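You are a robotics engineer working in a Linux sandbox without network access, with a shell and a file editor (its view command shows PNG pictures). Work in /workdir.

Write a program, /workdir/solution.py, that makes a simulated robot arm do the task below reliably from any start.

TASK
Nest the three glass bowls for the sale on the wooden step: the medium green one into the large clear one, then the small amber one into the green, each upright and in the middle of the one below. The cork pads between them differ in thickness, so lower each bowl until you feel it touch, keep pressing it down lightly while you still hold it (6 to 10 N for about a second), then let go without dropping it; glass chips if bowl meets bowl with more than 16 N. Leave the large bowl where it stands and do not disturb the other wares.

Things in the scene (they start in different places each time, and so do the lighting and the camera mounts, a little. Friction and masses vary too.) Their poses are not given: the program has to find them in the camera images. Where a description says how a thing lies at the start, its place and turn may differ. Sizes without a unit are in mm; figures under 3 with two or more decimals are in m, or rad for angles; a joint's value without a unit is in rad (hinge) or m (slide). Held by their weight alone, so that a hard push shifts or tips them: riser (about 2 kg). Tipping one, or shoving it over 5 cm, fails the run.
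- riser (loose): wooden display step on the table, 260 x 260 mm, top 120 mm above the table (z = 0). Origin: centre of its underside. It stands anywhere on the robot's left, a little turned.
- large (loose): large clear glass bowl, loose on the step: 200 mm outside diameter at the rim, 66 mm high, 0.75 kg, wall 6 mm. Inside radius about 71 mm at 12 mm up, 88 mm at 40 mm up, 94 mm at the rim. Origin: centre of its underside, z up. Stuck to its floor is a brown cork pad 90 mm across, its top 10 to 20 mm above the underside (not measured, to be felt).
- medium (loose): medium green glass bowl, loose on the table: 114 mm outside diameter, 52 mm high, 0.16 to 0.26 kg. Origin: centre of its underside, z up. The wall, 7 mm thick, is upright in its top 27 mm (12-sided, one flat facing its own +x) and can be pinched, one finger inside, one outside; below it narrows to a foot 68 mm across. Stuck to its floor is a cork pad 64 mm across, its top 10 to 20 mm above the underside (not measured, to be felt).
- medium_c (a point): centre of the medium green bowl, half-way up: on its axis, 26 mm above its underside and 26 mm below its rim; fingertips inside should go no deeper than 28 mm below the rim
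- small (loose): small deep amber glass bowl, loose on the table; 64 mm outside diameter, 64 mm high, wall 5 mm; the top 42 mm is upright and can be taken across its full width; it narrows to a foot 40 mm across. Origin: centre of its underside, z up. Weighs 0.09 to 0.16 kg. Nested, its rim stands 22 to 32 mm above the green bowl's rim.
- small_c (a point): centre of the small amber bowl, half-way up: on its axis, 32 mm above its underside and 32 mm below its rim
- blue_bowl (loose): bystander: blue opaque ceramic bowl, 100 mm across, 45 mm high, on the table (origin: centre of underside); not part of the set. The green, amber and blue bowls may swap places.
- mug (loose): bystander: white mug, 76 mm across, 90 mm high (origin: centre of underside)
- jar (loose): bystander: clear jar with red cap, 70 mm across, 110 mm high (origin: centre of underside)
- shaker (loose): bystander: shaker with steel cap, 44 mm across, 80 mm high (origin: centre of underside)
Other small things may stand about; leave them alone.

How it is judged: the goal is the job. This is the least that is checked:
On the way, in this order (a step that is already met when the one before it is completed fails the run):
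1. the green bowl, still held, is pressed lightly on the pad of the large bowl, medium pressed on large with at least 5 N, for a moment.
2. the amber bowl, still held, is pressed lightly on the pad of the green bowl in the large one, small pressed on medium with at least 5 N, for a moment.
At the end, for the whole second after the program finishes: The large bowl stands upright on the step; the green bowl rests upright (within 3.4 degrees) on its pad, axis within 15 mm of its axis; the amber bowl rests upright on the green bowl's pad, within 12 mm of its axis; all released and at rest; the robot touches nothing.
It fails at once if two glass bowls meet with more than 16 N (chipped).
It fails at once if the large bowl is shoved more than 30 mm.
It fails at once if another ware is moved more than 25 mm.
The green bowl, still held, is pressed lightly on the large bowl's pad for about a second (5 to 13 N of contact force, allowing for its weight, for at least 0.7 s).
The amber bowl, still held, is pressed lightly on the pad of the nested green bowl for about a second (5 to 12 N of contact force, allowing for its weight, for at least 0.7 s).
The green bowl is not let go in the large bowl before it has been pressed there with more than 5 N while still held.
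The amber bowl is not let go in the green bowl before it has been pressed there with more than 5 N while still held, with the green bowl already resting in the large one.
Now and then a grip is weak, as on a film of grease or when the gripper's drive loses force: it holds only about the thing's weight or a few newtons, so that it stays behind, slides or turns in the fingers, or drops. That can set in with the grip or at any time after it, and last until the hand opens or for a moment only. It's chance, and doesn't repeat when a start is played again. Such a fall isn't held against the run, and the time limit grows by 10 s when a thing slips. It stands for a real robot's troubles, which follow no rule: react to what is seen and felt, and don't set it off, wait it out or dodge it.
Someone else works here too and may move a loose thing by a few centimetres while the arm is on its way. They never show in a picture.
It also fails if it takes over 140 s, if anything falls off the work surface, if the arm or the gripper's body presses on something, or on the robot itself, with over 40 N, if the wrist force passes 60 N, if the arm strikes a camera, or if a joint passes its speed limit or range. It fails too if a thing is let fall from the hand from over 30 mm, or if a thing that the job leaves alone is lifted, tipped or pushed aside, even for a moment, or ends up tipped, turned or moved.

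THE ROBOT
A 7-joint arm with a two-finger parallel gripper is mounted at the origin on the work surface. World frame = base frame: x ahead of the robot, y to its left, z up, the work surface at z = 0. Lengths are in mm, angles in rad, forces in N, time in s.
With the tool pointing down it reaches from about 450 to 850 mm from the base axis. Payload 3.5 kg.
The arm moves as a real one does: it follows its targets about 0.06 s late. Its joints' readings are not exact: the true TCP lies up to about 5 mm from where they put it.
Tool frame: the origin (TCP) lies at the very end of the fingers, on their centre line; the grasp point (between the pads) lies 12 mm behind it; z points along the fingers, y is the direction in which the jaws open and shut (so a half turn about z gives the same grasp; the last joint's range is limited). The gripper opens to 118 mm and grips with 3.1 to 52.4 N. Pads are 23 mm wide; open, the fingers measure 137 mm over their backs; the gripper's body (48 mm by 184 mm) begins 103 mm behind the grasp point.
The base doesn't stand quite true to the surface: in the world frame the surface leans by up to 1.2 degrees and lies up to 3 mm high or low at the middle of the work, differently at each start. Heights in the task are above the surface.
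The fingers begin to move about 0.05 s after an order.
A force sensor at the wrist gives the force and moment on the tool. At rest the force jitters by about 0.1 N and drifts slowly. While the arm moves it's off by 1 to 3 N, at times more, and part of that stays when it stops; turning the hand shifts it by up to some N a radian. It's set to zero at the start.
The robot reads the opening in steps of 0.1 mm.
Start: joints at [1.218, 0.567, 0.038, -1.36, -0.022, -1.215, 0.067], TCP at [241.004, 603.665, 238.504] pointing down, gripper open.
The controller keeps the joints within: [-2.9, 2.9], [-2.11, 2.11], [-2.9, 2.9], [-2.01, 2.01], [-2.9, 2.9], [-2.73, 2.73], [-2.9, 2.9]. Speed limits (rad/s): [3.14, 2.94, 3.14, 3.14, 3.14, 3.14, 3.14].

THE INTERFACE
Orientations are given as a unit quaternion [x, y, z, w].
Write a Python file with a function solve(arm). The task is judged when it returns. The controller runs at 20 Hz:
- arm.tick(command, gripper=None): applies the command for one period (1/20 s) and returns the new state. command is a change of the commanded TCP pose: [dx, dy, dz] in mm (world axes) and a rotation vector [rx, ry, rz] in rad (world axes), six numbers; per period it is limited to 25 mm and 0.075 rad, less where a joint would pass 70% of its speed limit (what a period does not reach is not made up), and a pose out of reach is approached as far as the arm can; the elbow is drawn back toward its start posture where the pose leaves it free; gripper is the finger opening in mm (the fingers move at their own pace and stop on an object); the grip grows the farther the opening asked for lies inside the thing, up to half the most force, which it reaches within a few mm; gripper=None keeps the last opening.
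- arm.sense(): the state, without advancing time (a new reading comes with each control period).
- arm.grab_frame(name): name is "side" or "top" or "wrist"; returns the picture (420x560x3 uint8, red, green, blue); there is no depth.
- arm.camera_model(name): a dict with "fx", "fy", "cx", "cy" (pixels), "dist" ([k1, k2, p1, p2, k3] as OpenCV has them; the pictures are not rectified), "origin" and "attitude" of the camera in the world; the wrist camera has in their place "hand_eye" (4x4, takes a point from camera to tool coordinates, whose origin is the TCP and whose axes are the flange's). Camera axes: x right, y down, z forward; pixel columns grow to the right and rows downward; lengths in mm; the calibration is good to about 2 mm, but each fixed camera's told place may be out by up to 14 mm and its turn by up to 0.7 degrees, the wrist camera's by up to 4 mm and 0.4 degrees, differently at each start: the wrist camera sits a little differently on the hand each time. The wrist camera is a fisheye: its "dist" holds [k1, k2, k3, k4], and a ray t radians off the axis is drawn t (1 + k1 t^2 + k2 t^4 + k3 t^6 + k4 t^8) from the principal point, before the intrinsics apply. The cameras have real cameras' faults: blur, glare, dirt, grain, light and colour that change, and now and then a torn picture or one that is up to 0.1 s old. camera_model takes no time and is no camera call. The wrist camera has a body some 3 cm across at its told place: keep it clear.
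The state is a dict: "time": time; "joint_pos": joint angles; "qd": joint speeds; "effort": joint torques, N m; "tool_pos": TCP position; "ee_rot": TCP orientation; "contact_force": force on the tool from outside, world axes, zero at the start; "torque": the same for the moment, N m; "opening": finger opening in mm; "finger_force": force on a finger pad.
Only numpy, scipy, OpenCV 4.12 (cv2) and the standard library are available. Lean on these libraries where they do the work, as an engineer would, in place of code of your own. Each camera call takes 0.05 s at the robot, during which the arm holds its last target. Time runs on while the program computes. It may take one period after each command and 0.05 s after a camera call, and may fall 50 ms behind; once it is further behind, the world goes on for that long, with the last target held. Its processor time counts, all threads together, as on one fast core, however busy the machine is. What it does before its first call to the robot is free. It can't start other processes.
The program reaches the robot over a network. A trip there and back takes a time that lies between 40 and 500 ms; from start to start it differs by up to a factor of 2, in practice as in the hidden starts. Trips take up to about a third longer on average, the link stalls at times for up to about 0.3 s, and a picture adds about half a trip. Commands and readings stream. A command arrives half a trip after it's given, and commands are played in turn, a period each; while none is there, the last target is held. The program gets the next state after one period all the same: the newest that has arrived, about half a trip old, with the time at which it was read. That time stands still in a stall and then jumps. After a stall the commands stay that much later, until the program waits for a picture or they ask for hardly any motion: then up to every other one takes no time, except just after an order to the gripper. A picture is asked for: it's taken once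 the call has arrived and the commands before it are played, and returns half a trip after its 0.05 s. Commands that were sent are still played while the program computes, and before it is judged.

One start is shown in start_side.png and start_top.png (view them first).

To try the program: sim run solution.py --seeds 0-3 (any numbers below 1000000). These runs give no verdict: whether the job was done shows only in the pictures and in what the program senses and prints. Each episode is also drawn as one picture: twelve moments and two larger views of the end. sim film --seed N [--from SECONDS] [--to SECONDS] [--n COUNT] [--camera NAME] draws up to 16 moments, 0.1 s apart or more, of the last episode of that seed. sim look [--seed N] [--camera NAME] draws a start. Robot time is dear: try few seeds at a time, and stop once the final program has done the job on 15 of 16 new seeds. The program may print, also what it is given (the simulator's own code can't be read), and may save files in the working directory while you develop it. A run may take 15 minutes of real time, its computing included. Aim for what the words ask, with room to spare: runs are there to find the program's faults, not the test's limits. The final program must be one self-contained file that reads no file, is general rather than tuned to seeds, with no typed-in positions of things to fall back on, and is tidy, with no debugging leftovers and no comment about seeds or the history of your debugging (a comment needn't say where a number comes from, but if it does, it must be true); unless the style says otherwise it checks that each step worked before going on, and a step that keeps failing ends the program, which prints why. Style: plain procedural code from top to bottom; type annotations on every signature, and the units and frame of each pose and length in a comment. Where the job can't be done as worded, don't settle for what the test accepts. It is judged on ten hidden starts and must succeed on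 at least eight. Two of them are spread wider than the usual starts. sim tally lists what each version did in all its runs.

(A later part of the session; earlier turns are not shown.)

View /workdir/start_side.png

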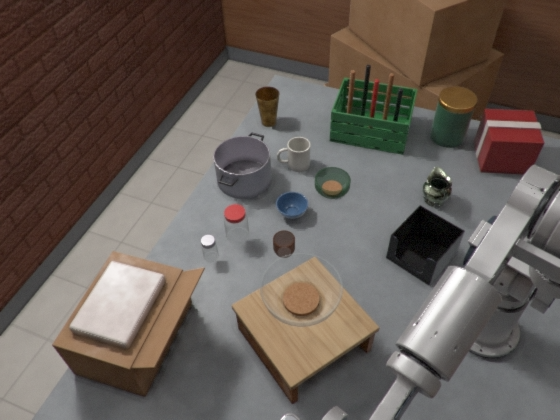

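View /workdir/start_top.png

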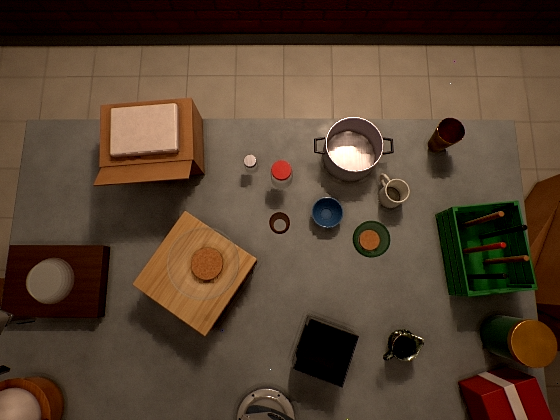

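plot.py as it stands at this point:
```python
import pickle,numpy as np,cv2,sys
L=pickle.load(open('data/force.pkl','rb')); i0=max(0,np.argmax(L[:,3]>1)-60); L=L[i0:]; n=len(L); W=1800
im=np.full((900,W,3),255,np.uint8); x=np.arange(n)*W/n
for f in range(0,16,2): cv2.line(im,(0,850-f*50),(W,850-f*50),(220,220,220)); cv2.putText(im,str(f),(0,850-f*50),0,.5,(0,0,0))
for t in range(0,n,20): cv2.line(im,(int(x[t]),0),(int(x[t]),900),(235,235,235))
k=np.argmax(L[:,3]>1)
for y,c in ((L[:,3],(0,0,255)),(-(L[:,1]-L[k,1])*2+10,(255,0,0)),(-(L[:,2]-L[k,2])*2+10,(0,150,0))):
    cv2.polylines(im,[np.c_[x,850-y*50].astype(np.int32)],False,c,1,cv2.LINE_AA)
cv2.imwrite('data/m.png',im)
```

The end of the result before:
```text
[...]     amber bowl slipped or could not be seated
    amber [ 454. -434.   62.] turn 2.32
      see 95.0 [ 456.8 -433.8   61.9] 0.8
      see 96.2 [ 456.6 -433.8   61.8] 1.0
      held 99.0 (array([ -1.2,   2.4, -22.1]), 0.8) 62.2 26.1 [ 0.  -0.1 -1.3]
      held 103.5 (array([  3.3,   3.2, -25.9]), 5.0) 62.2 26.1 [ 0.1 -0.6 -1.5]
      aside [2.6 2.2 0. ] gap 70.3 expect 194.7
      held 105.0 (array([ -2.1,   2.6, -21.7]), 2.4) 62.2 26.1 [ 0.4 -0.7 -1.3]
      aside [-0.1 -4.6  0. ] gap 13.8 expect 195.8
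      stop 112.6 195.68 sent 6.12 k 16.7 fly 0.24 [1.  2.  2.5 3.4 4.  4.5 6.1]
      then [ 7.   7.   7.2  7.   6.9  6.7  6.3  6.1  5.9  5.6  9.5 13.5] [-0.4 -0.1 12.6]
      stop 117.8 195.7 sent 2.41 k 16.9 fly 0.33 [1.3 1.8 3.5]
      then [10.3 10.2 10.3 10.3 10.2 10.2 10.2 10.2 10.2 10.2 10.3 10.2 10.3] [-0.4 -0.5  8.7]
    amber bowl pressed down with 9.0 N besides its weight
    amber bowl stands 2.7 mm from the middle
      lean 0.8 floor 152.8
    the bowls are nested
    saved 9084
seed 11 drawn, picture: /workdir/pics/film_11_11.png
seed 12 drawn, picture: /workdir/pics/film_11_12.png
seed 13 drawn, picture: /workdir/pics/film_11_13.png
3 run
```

```bash
cd /workdir; cp solution.py exp.py; cat >> exp.py <<'E'

import pickle
def press(arm,bowl,lowest,delay):
    wait(arm,.6); f0=upward_forces(arm,.4).mean(); log=[]; z=[0.]
    def T(dz,tag=0):
        s=arm.tick([0,0,dz,0,0,0]); z[0]+=dz; log.append((s['time'],z[0],s['tool_pos'][2],s['contact_force'][2]-f0,*s['joint_pos'],*s['effort'])); return s['contact_force'][2]-f0
    for pat,v in (([-.5,.5],.6),([-.5,.5],.4),([-.9,.9],.4),([-.5,0,.5,0],.4),([-.7,.7,0,0],.4),([0],.4),([-.5,.5],.7),([-.9,.9],.7),([-1.3,1.3],.4)):
        done=False
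        for i in range(200):
            for p in pat: f=T(p-v/20)
            if f>(7.5 if v<.5 else 5.5): break
        if pat==[0]: T(.4)
        for i in range(32): T(0)
        for i in range(5): T(.9)
        for i in range(10): T(0)
        for i in range(5): T(-.5)
    pickle.dump(np.array(log),open('data/force.pkl','wb')); raise TaskFailed('done')
def solve(arm):
    sc=survey(arm)
    try: nest(arm,AMBER,sc.large,sc)
    except TaskFailed: pass
E
sim run exp.py --seeds 13 | head -20; python3 plot.py
```

View /workdir/data/m.png

```text
seed 13: ran (91.31 s, 0.6 s of it while the program computed)
  peaks (forces smoothed over 0.04 s; joint_speed as a share of its limit): {'wrist_N': 14.55, 'joint_speed': 0.26}
  printed:
    delay 0.3811333333333333 [0.4083 0.5917 0.4417]
      cork 0.98 0.03
    seat [524.1 142.6 185.6] 0.0 thinnest 129.6 stereo 137.05628418814234
    amber [ 461. -427.   64.] turn 2.3
      see 11.6 [ 453.7 -433.4   61. ] 1.0
      see 13.2 [ 453.8 -433.8   61.8] 0.9
      held 15.9 (array([ -0.9,   2.2, -19.6]), 2.3) 62.2 26.1 [ 0.1 -0.1 -1.6]
      held 20.6 (array([  1.9,   2.8, -22.1]), 1.6) 62.2 26.1 [ 0.7 -0.6 -1.4]
      aside [ 2.  -0.3  0. ] gap 84.1 expect 181.4
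      held 22.5 (array([  1.4,   2.8, -21.4]), 1.1) 62.2 26.1 [ 0.6 -0.6 -1.1]
      aside [-0.4 -0.2  0. ] gap 15.5 expect 181.4
seed 13 drawn, picture: /workdir/pics/film_12_13.png
1 run
```

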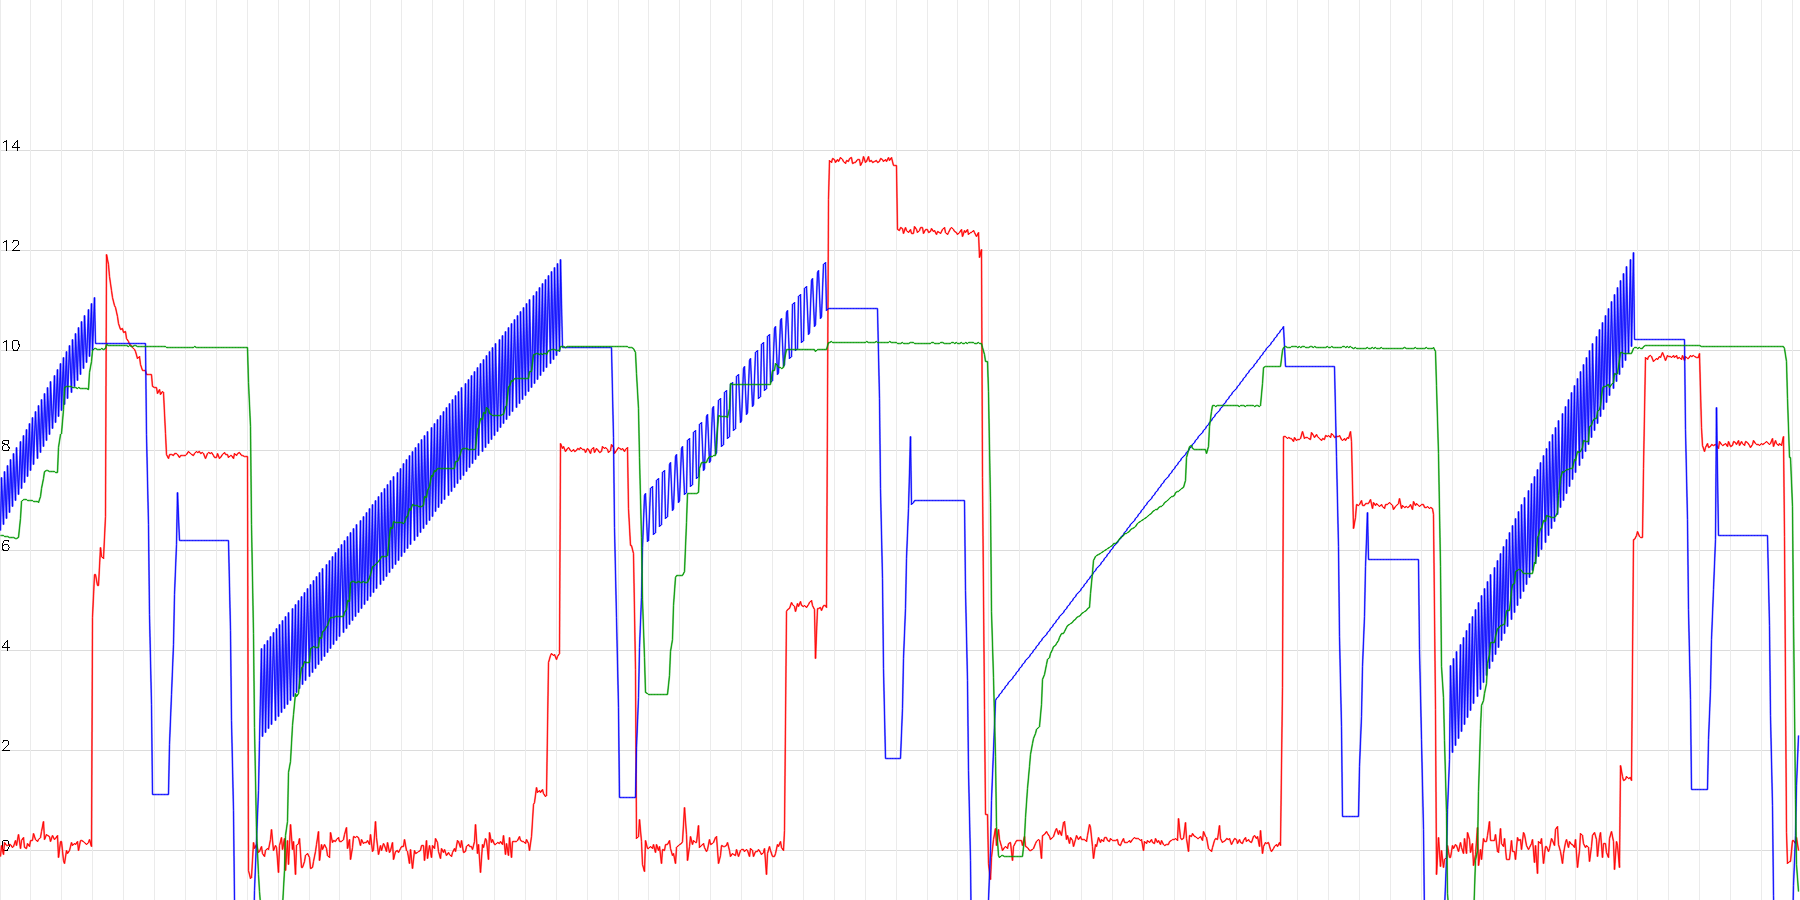

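```bash
cd /workdir; python3 - <<'E'
import pickle,numpy as np
np.set_printoptions(linewidth=200,suppress=True)
L=pickle.load(open('data/force.pkl','rb')); F=L[:,3]
on=np.nonzero((F[1:]>1)&(F[:-1]<=1))[0]; print(on)
def P(a,b,k,st=1):
    print('--')
    for r in L[a:b:st]: print(f"{r[0]:.2f} cmd {r[1]-L[k,1]:6.2f} z {r[2]:.2f} F {r[3]:5.1f}",((r[4:11]-L[k,4:11])*1e3).round(2)[[1,3,5]],(r[11:]-L[k,11:]).round(1)[[1,3,5]])
k=on[1]; P(k-14,k+26,k)
k=on[3]; P(k-36,k+4,k,2); P(k+32,k+72,k,2);P(k+88,k+112,k,1)
E
```

```text
[ 198  485  647  968 1187]
--
48.11 cmd   0.28 z 180.38 F   0.2 [-0.24  0.32 -0.79] [-1.4  0.5 -0.1]
48.16 cmd  -0.64 z 180.35 F   0.2 [-0.25  0.32 -0.79] [-5.5  1.3 -0.4]
48.21 cmd   0.24 z 180.35 F   0.2 [-0.26  0.32 -0.79] [-1.4  0.3 -0.2]
48.26 cmd  -0.68 z 180.35 F   0.2 [-0.25  0.32 -0.79] [-5.5  1.3 -0.4]
48.31 cmd   0.20 z 180.35 F   0.3 [-0.25  0.32 -0.79] [-1.2  0.4 -0.2]
48.37 cmd  -0.72 z 180.35 F   0.2 [-0.25  0.32 -0.79] [-6.5  1.5 -0.4]
48.42 cmd   0.16 z 180.35 F   0.2 [-0.25  0.32 -0.79] [ 0.4 -0.1  0. ]
48.45 cmd  -0.76 z 180.35 F   0.2 [-0.25  0.32 -0.79] [-3.6  0.8 -0.1]
48.50 cmd   0.12 z 180.35 F   0.1 [-0.25  0.32 -0.79] [-2.   0.5 -0.1]
48.55 cmd  -0.80 z 180.35 F   0.2 [-0.25  0.32 -0.79] [-3.2  0.6 -0. ]
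48.60 cmd   0.08 z 180.35 F   0.1 [-0.25  0.32 -0.79] [-1.6  0.4 -0.1]
48.65 cmd  -0.84 z 180.28 F  -0.0 [-0.12  0.32 -0.79] [-4.4  0.5 -0. ]
48.70 cmd   0.04 z 180.28 F   0.3 [-0.11  0.32 -0.79] [-2.   0.2  0. ]
48.77 cmd  -0.88 z 180.11 F   0.9 [-0. -0.  0.] [-6.1  1.5 -0.5]
48.83 cmd   0.00 z 180.11 F   0.9 [0. 0. 0.] [0. 0. 0.]
48.85 cmd  -0.92 z 180.10 F   1.2 [ 0.02 -0.    0.  ] [-3.7  0.8 -0.2]
48.90 cmd  -0.04 z 180.10 F   1.2 [ 0.01 -0.   -0.  ] [-2.1  0.6 -0.3]
48.94 cmd  -0.96 z 180.11 F   1.2 [0.01 0.   0.  ] [-2.2  0.5 -0.2]
48.98 cmd  -0.08 z 180.10 F   1.1 [ 0.01 -0.   -0.  ] [-4.6  1.2 -0.4]
49.03 cmd  -1.00 z 180.11 F   1.2 [ 0.01 -0.    0.  ] [-0.5  0.1 -0.1]
49.08 cmd  -0.12 z 180.10 F   1.1 [ 0.01  0.   -0.  ] [-4.3  1.2 -0.4]
49.13 cmd  -1.04 z 180.10 F   1.1 [ 0.01 -0.    0.  ] [-0.2  0.1 -0.1]
49.19 cmd  -0.16 z 180.11 F   1.1 [ 0.01 -0.    0.  ] [-2.5  0.8 -0.4]
49.27 cmd  -1.08 z 180.07 F   3.7 [ 0.1   0.04 -0.01] [-5.1  1.1 -0.4]
49.33 cmd  -0.20 z 180.07 F   3.9 [ 0.1   0.04 -0.01] [ 1.2 -0.5  0.1]
49.37 cmd  -1.12 z 180.06 F   3.9 [ 0.11  0.04 -0.01] [-5.   1.  -0.4]
49.42 cmd  -0.24 z 180.06 F   3.9 [ 0.11  0.04 -0.02] [ 1.9 -0.7  0.1]
49.44 cmd  -1.16 z 180.06 F   3.9 [ 0.11  0.03 -0.02] [-0.7 -0.2  0. ]
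49.49 cmd  -0.28 z 180.07 F   3.8 [ 0.11  0.04 -0.01] [-1.7  0.1 -0.1]
49.54 cmd  -1.20 z 180.07 F   3.9 [ 0.11  0.04 -0.01] [-0.1 -0.4  0.1]
49.59 cmd  -0.32 z 180.07 F   3.9 [ 0.1   0.04 -0.01] [-1.  -0.1 -0.1]
49.65 cmd  -1.24 z 180.03 F   8.1 [0.18 0.06 0.05] [-2.  -0.4  0.1]
49.70 cmd  -0.36 z 180.03 F   8.0 [0.19 0.06 0.05] [ 0.4 -0.7  0.1]
49.77 cmd  -0.36 z 180.03 F   8.1 [0.18 0.05 0.05] [-3.6  0.2 -0.1]
49.82 cmd  -0.36 z 180.04 F   8.0 [0.18 0.06 0.05] [ 3.2 -1.5  0.4]
49.87 cmd  -0.36 z 180.03 F   8.0 [0.18 0.06 0.05] [-3.4  0.1 -0.1]
49.92 cmd  -0.36 z 180.03 F   8.1 [0.18 0.06 0.05] [ 3.5 -1.6  0.4]
49.95 cmd  -0.36 z 180.03 F   8.0 [0.18 0.05 0.05] [-0.6 -0.7  0.2]
50.00 cmd  -0.36 z 180.03 F   8.0 [0.18 0.06 0.05] [ 1.1 -1.   0.2]
50.07 cmd  -0.36 z 180.03 F   8.0 [0.18 0.06 0.05] [-3.  -0.1  0. ]
--
71.17 cmd   0.72 z 180.62 F   0.2 [-0.    1.22 -1.16] [-6.2 -0.3 -0.1]
71.27 cmd   0.68 z 180.62 F   0.2 [-0.    1.22 -1.17] [-6.5 -0.4 -0.1]
71.37 cmd   0.64 z 180.62 F   0.1 [-0.    1.22 -1.17] [-6.8 -0.5 -0.1]
71.45 cmd   0.60 z 180.62 F   0.2 [-0.    1.21 -1.17] [-7.  -0.6 -0.1]
71.58 cmd   0.56 z 180.63 F   0.1 [-0.    1.22 -1.16] [-7.1 -0.9 -0.1]
71.67 cmd   0.52 z 180.62 F   0.2 [-0.    1.22 -1.16] [-7.2 -1.1 -0.1]
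71.77 cmd   0.48 z 180.62 F   0.2 [ 0.    1.21 -1.17] [-7.1 -1.3  0. ]
71.88 cmd   0.44 z 180.62 F   0.2 [ 0.    1.22 -1.17] [-6.9 -1.7  0.1]
71.94 cmd   0.40 z 180.62 F   0.2 [ 0.    1.22 -1.16] [-6.8 -1.9  0.1]
72.04 cmd   0.36 z 180.62 F   0.3 [-0.    1.22 -1.17] [-6.5 -2.2  0.1]
72.13 cmd   0.32 z 180.62 F   0.2 [ 0.    1.22 -1.16] [-6.2 -2.6  0.3]
72.28 cmd   0.28 z 180.63 F   0.1 [-0.    1.22 -0.09] [-5.4 -3.1 -0.1]
72.37 cmd   0.24 z 180.40 F  -0.1 [ 0.    0.53 -0.01] [-4.9 -1.3 -0. ]
72.47 cmd   0.20 z 180.23 F   0.1 [-0. -0.  0.] [-4.2 -1.2 -0. ]
72.58 cmd   0.16 z 180.23 F   0.2 [-0.   -0.01 -0.  ] [-3.4 -0.9 -0.1]
72.67 cmd   0.12 z 180.23 F  -0.0 [-0.   -0.01 -0.  ] [-2.7 -0.6 -0.1]
72.78 cmd   0.08 z 180.23 F   0.1 [-0. -0. -0.] [-1.6 -0.4 -0. ]
72.88 cmd   0.04 z 180.23 F   0.1 [ 0. -0. -0.] [-0.6 -0.2 -0. ]
72.97 cmd   0.00 z 180.23 F   0.1 [0. 0. 0.] [0. 0. 0.]
73.07 cmd  -0.04 z 180.04 F   8.3 [ 0.37  0.1  -0.04] [-0.9  0.1  0. ]
--
74.55 cmd   0.36 z 180.04 F   8.2 [ 0.37  0.11 -0.05] [-2.4  0.7 -0.2]
74.65 cmd   0.36 z 180.04 F   8.3 [ 0.37  0.1  -0.05] [-2.4  0.7 -0.2]
74.78 cmd   1.26 z 180.04 F   8.3 [ 0.37  0.1  -0.05] [-2.4  0.7 -0.2]
74.84 cmd   3.06 z 180.04 F   8.3 [ 0.37  0.1  -0.05] [-2.4  0.7 -0.2]
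74.94 cmd   4.86 z 180.04 F   8.2 [ 0.37  0.1  -0.05] [-2.4  0.8 -0.2]
75.04 cmd   4.86 z 180.04 F   8.2 [ 0.36  0.1  -0.04] [-2.4  0.8 -0.2]
75.17 cmd   4.86 z 180.04 F   8.2 [ 0.37  0.1  -0.05] [-17.1   5.3  -2.1]
75.25 cmd   4.86 z 180.04 F   8.2 [ 0.37  0.1  -0.06] [-25.1   8.3  -3.4]
75.36 cmd   4.86 z 180.04 F   6.7 [ 0.38  0.15 -0.81] [-26.9   9.7  -4. ]
75.47 cmd   4.86 z 180.05 F   6.9 [ 0.38  0.15 -0.97] [-26.2   9.6  -4. ]
75.57 cmd   3.86 z 180.05 F   7.0 [ 0.38  0.15 -0.97] [-26.1   9.6  -4.1]
75.67 cmd   2.86 z 180.05 F   6.9 [ 0.38  0.16 -0.97] [-26.1   9.7  -4.1]
75.74 cmd   1.83 z 180.05 F   6.9 [ 0.38  0.15 -0.97] [-26.2   9.7  -4.1]
75.88 cmd   2.29 z 180.05 F   7.0 [ 0.37  0.15 -0.97] [-19.4   7.6  -3.3]
75.97 cmd   2.29 z 180.05 F   6.9 [ 0.38  0.15 -0.96] [-14.    5.6  -2.3]
76.07 cmd   2.29 z 180.05 F   6.9 [ 0.37  0.15 -0.97] [-9.   3.7 -1.4]
76.17 cmd   2.29 z 180.05 F   6.9 [ 0.38  0.15 -0.97] [-13.    4.5  -1.6]
76.27 cmd   2.29 z 180.05 F   6.9 [ 0.37  0.15 -0.97] [-12.7   4.5  -1.6]
76.36 cmd   2.29 z 180.05 F   6.9 [ 0.38  0.15 -0.96] [-12.7   4.5  -1.6]
76.47 cmd   2.29 z 180.05 F   7.0 [ 0.37  0.16 -0.96] [-12.7   4.5  -1.6]
--
77.36 cmd   2.29 z 180.05 F   6.9 [ 0.37  0.15 -0.97] [-12.7   4.5  -1.6]
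77.42 cmd   2.29 z 180.05 F   6.9 [ 0.38  0.15 -0.97] [-12.7   4.5  -1.6]
77.47 cmd   3.19 z 180.05 F   6.9 [ 0.37  0.16 -0.97] [-12.7   4.5  -1.6]
77.51 cmd   4.09 z 180.05 F   6.9 [ 0.38  0.15 -0.97] [-12.7   4.5  -1.6]
77.56 cmd   4.99 z 180.05 F   6.9 [ 0.38  0.15 -0.97] [-12.7   4.5  -1.6]
77.62 cmd   5.89 z 180.05 F   6.9 [ 0.38  0.15 -0.97] [-12.6   4.5  -1.6]
77.67 cmd   6.79 z 180.04 F   6.9 [ 0.38  0.16 -0.97] [-12.7   4.5  -1.6]
77.70 cmd   6.79 z 180.05 F   6.9 [ 0.37  0.15 -0.96] [-12.7   4.5  -1.6]
77.72 cmd   6.79 z 180.05 F   6.8 [ 0.37  0.15 -0.97] [-12.7   4.5  -1.6]
77.78 cmd   6.79 z 180.05 F   6.9 [ 0.38  0.15 -0.96] [-19.2   6.3  -2.2]
77.88 cmd   6.79 z 180.05 F   6.8 [ 0.38  0.15 -0.97] [-29.7  10.   -3.9]
77.91 cmd   6.79 z 180.05 F   6.7 [ 0.38  0.15 -0.97] [-32.9  11.2  -4.4]
77.96 cmd   6.79 z 180.08 F   2.8 [ 0.4   0.29 -3.01] [-36.4  12.   -3.9]
78.02 cmd   6.79 z 180.43 F  -0.5 [-0.04  0.62 -8.01] [-38.7  14.8  -3.1]
78.07 cmd   6.79 z 181.10 F   0.3 [ -0.8    1.43 -10.19] [-38.3  14.8  -3.3]
78.12 cmd   6.79 z 182.23 F  -0.3 [ -1.99   2.97 -11.2 ] [-37.3  14.1  -3.4]
78.17 cmd   6.79 z 183.23 F  -0.0 [ -3.1    4.22 -11.98] [-36.4  14.   -3.3]
78.19 cmd   6.29 z 183.54 F  -0.3 [ -3.46   4.57 -12.23] [-36.1  14.   -3.4]
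78.22 cmd   5.79 z 183.97 F  -0.2 [ -3.97   5.05 -12.57] [-35.8  13.9  -3.3]
78.27 cmd   5.29 z 184.69 F  -0.2 [ -4.85   5.79 -13.14] [-35.5  14.   -3.4]
78.35 cmd   4.79 z 185.50 F   0.1 [ -5.85   6.63 -13.86] [-35.7  14.1  -3.4]
78.39 cmd   4.29 z 185.76 F  -0.2 [ -6.17   6.94 -14.12] [-35.9  14.1  -3.3]
78.43 cmd   3.36 z 185.96 F  -0.1 [ -6.4    7.17 -14.34] [-36.   14.1  -3.4]
78.48 cmd   4.22 z 186.14 F   0.1 [ -6.58   7.4  -14.55] [-36.2  14.2  -3.4]
```

```bash
cd /workdir; python3 - <<'E'
s=open('exp.py').read()
a=s.index("    for pat,v in"); b=s.index("    pickle.dump(np.array(log)")
s=s[:a]+'''    for A,v in ((1.8,.5),(3.0,.5),(1.8,.9),(3.0,.9),(4.0,.5),(3.0,.3),(2.4,.5)):
        T(A)
        for i in range(200):
            T(-A-v/20); f=T(A-v/20)
            if f>(7.5 if v<.6 else 4.5): break
        for i in range(28): T(0)
        for i in range(6): T((9-A)/6)
        for i in range(4): T(0)
        for i in range(6): T(-1.1)
        for i in range(4): T(0)
'''+s[b:]
open('exp.py','w').write(s)
E
sim run exp.py --seeds 13 | head -3; sed -i 's/(-(L\[:,1\]-L\[k,1\])\*2+10,(255,0,0)),//' plot.py; python3 plot.py;  python3 - <<'E'
import pickle,numpy as np
np.set_printoptions(linewidth=250,suppress=True)
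L=pickle.load(open('data/force.pkl','rb')); F=L[:,3]
for k in np.nonzero((F[1:]>1)&(F[:-1]<=1))[0]: print(k,F[k-2:k+50:2].round(1))
E
```

View /workdir/data/m.png

```text
seed 13: ran (87.03 s, 0.62 s of it while the program computed)
  peaks (forces smoothed over 0.04 s; joint_speed as a share of its limit): {'wrist_N': 18.2, 'joint_speed': 0.26}
  printed:
323 [0.6 0.5 2.3 2.  6.6 6.9 6.9 6.9 6.8 6.9 6.8 9.  8.7 8.8 9.6 9.6 9.5 9.6 9.5 9.5 9.5 9.5 9.5 9.6 9.6 9.5]
474 [0.2 0.3 0.6 0.2 0.5 0.8 0.9 1.9 1.9 3.  4.1 4.1 5.8 5.5 6.4 8.2 7.9 9.5 9.1 9.2 9.3 9.1 9.2 9.1 9.2 9.2]
484 [0.8 0.9 1.9 1.9 3.  4.1 4.1 5.8 5.5 6.4 8.2 7.9 9.5 9.1 9.2 9.3 9.1 9.2 9.1 9.2 9.2 9.1 9.2 9.2 9.2 9.2]
585 [ 0.4  0.1  1.1  2.2  3.3  3.6  7.   7.   8.3 10.1 10.3 10.4 10.3 10.2 10.3 10.3 10.3 10.3 10.4 10.2 10.3 10.3 10.3 10.4  8.9 -0. ]
657 [ 0.2 -0.1  1.1  1.   1.3  0.1  0.6  0.7  0.6  0.5  0.   0.7  0.   0.7  1.2  0.2  0.3  0.8 -0.1  0.1  0.9  0.8  0.6  0.3  2.1  3.3]
660 [ 1.   0.9  0.9 -0.1  0.7  0.7  0.2  0.6 -0.3  0.9 -0.2  0.7  0.8  0.8  0.3  0.3  0.6 -0.1  0.7  0.6  0.7  0.6  1.4  3.2  4.5  6.5]
662 [ 0.9  0.9 -0.1  0.7  0.7  0.2  0.6 -0.3  0.9 -0.2  0.7  0.8  0.8  0.3  0.3  0.6 -0.1  0.7  0.6  0.7  0.6  1.4  3.2  4.5  6.5  8.1]
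682 [ 0.7  0.8  0.8  0.3  0.3  0.6 -0.1  0.7  0.6  0.7  0.6  1.4  3.2  4.5  6.5  8.1  9.8  9.7  9.7  9.8  9.7  9.7  9.7  9.8  9.8  9.7]
701 [ 0.6  0.3  2.1  3.3  5.2  7.6  9.4  9.8  9.7  9.7  9.7  9.6  9.7  9.7  9.7  9.7  9.7  9.7  9.8  9.8  9.8  9.8  9.   7.7 -0.5  0.3]
826 [ 0.6  0.9  1.   0.3  1.2  0.9  0.  -0.3  0.   0.1  0.6  0.2  0.5 -0.2  0.   0.2 -0.1  1.9  1.9  1.9  1.9  1.9  5.2  6.3  7.2  7.6]
831 [ 0.3  0.7  0.7  0.1  0.1 -0.1 -0.1  0.4  0.3  0.7  0.1 -0.1 -0.   0.1  1.   1.9  1.8  1.9  1.9  5.   5.3  6.6  7.3  8.5  8.4  8.9]
857 [ 0.1  1.   1.9  1.8  1.9  1.9  5.   5.3  6.6  7.3  8.5  8.4  8.9  9.3 10.3 10.2 10.1 10.1 10.  10.1 10.1 10.1 10.1 10.1 10.1 10.2]
1015 [-0.   0.6  1.3  1.2  1.4  1.3  1.6  2.3  2.2  6.3  6.4  6.3  7.6  8.1  8.   8.3  9.2  9.4  9.3  9.3  9.3  9.3  9.3  9.3  9.3  9.4]
1158 [0.4 0.1 1.  0.8 1.8 1.8 5.9 6.  5.9 7.9 7.7 7.6 9.4 9.4 9.3 9.4 9.3 9.4 9.3 9.4 9.3 9.4 9.3 9.4 9.4 9.3]
1162 [1.  0.8 1.8 1.8 5.9 6.  5.9 7.9 7.7 7.6 9.4 9.4 9.3 9.4 9.3 9.4 9.3 9.4 9.3 9.4 9.3 9.4 9.4 9.3 9.4 9.4]
```

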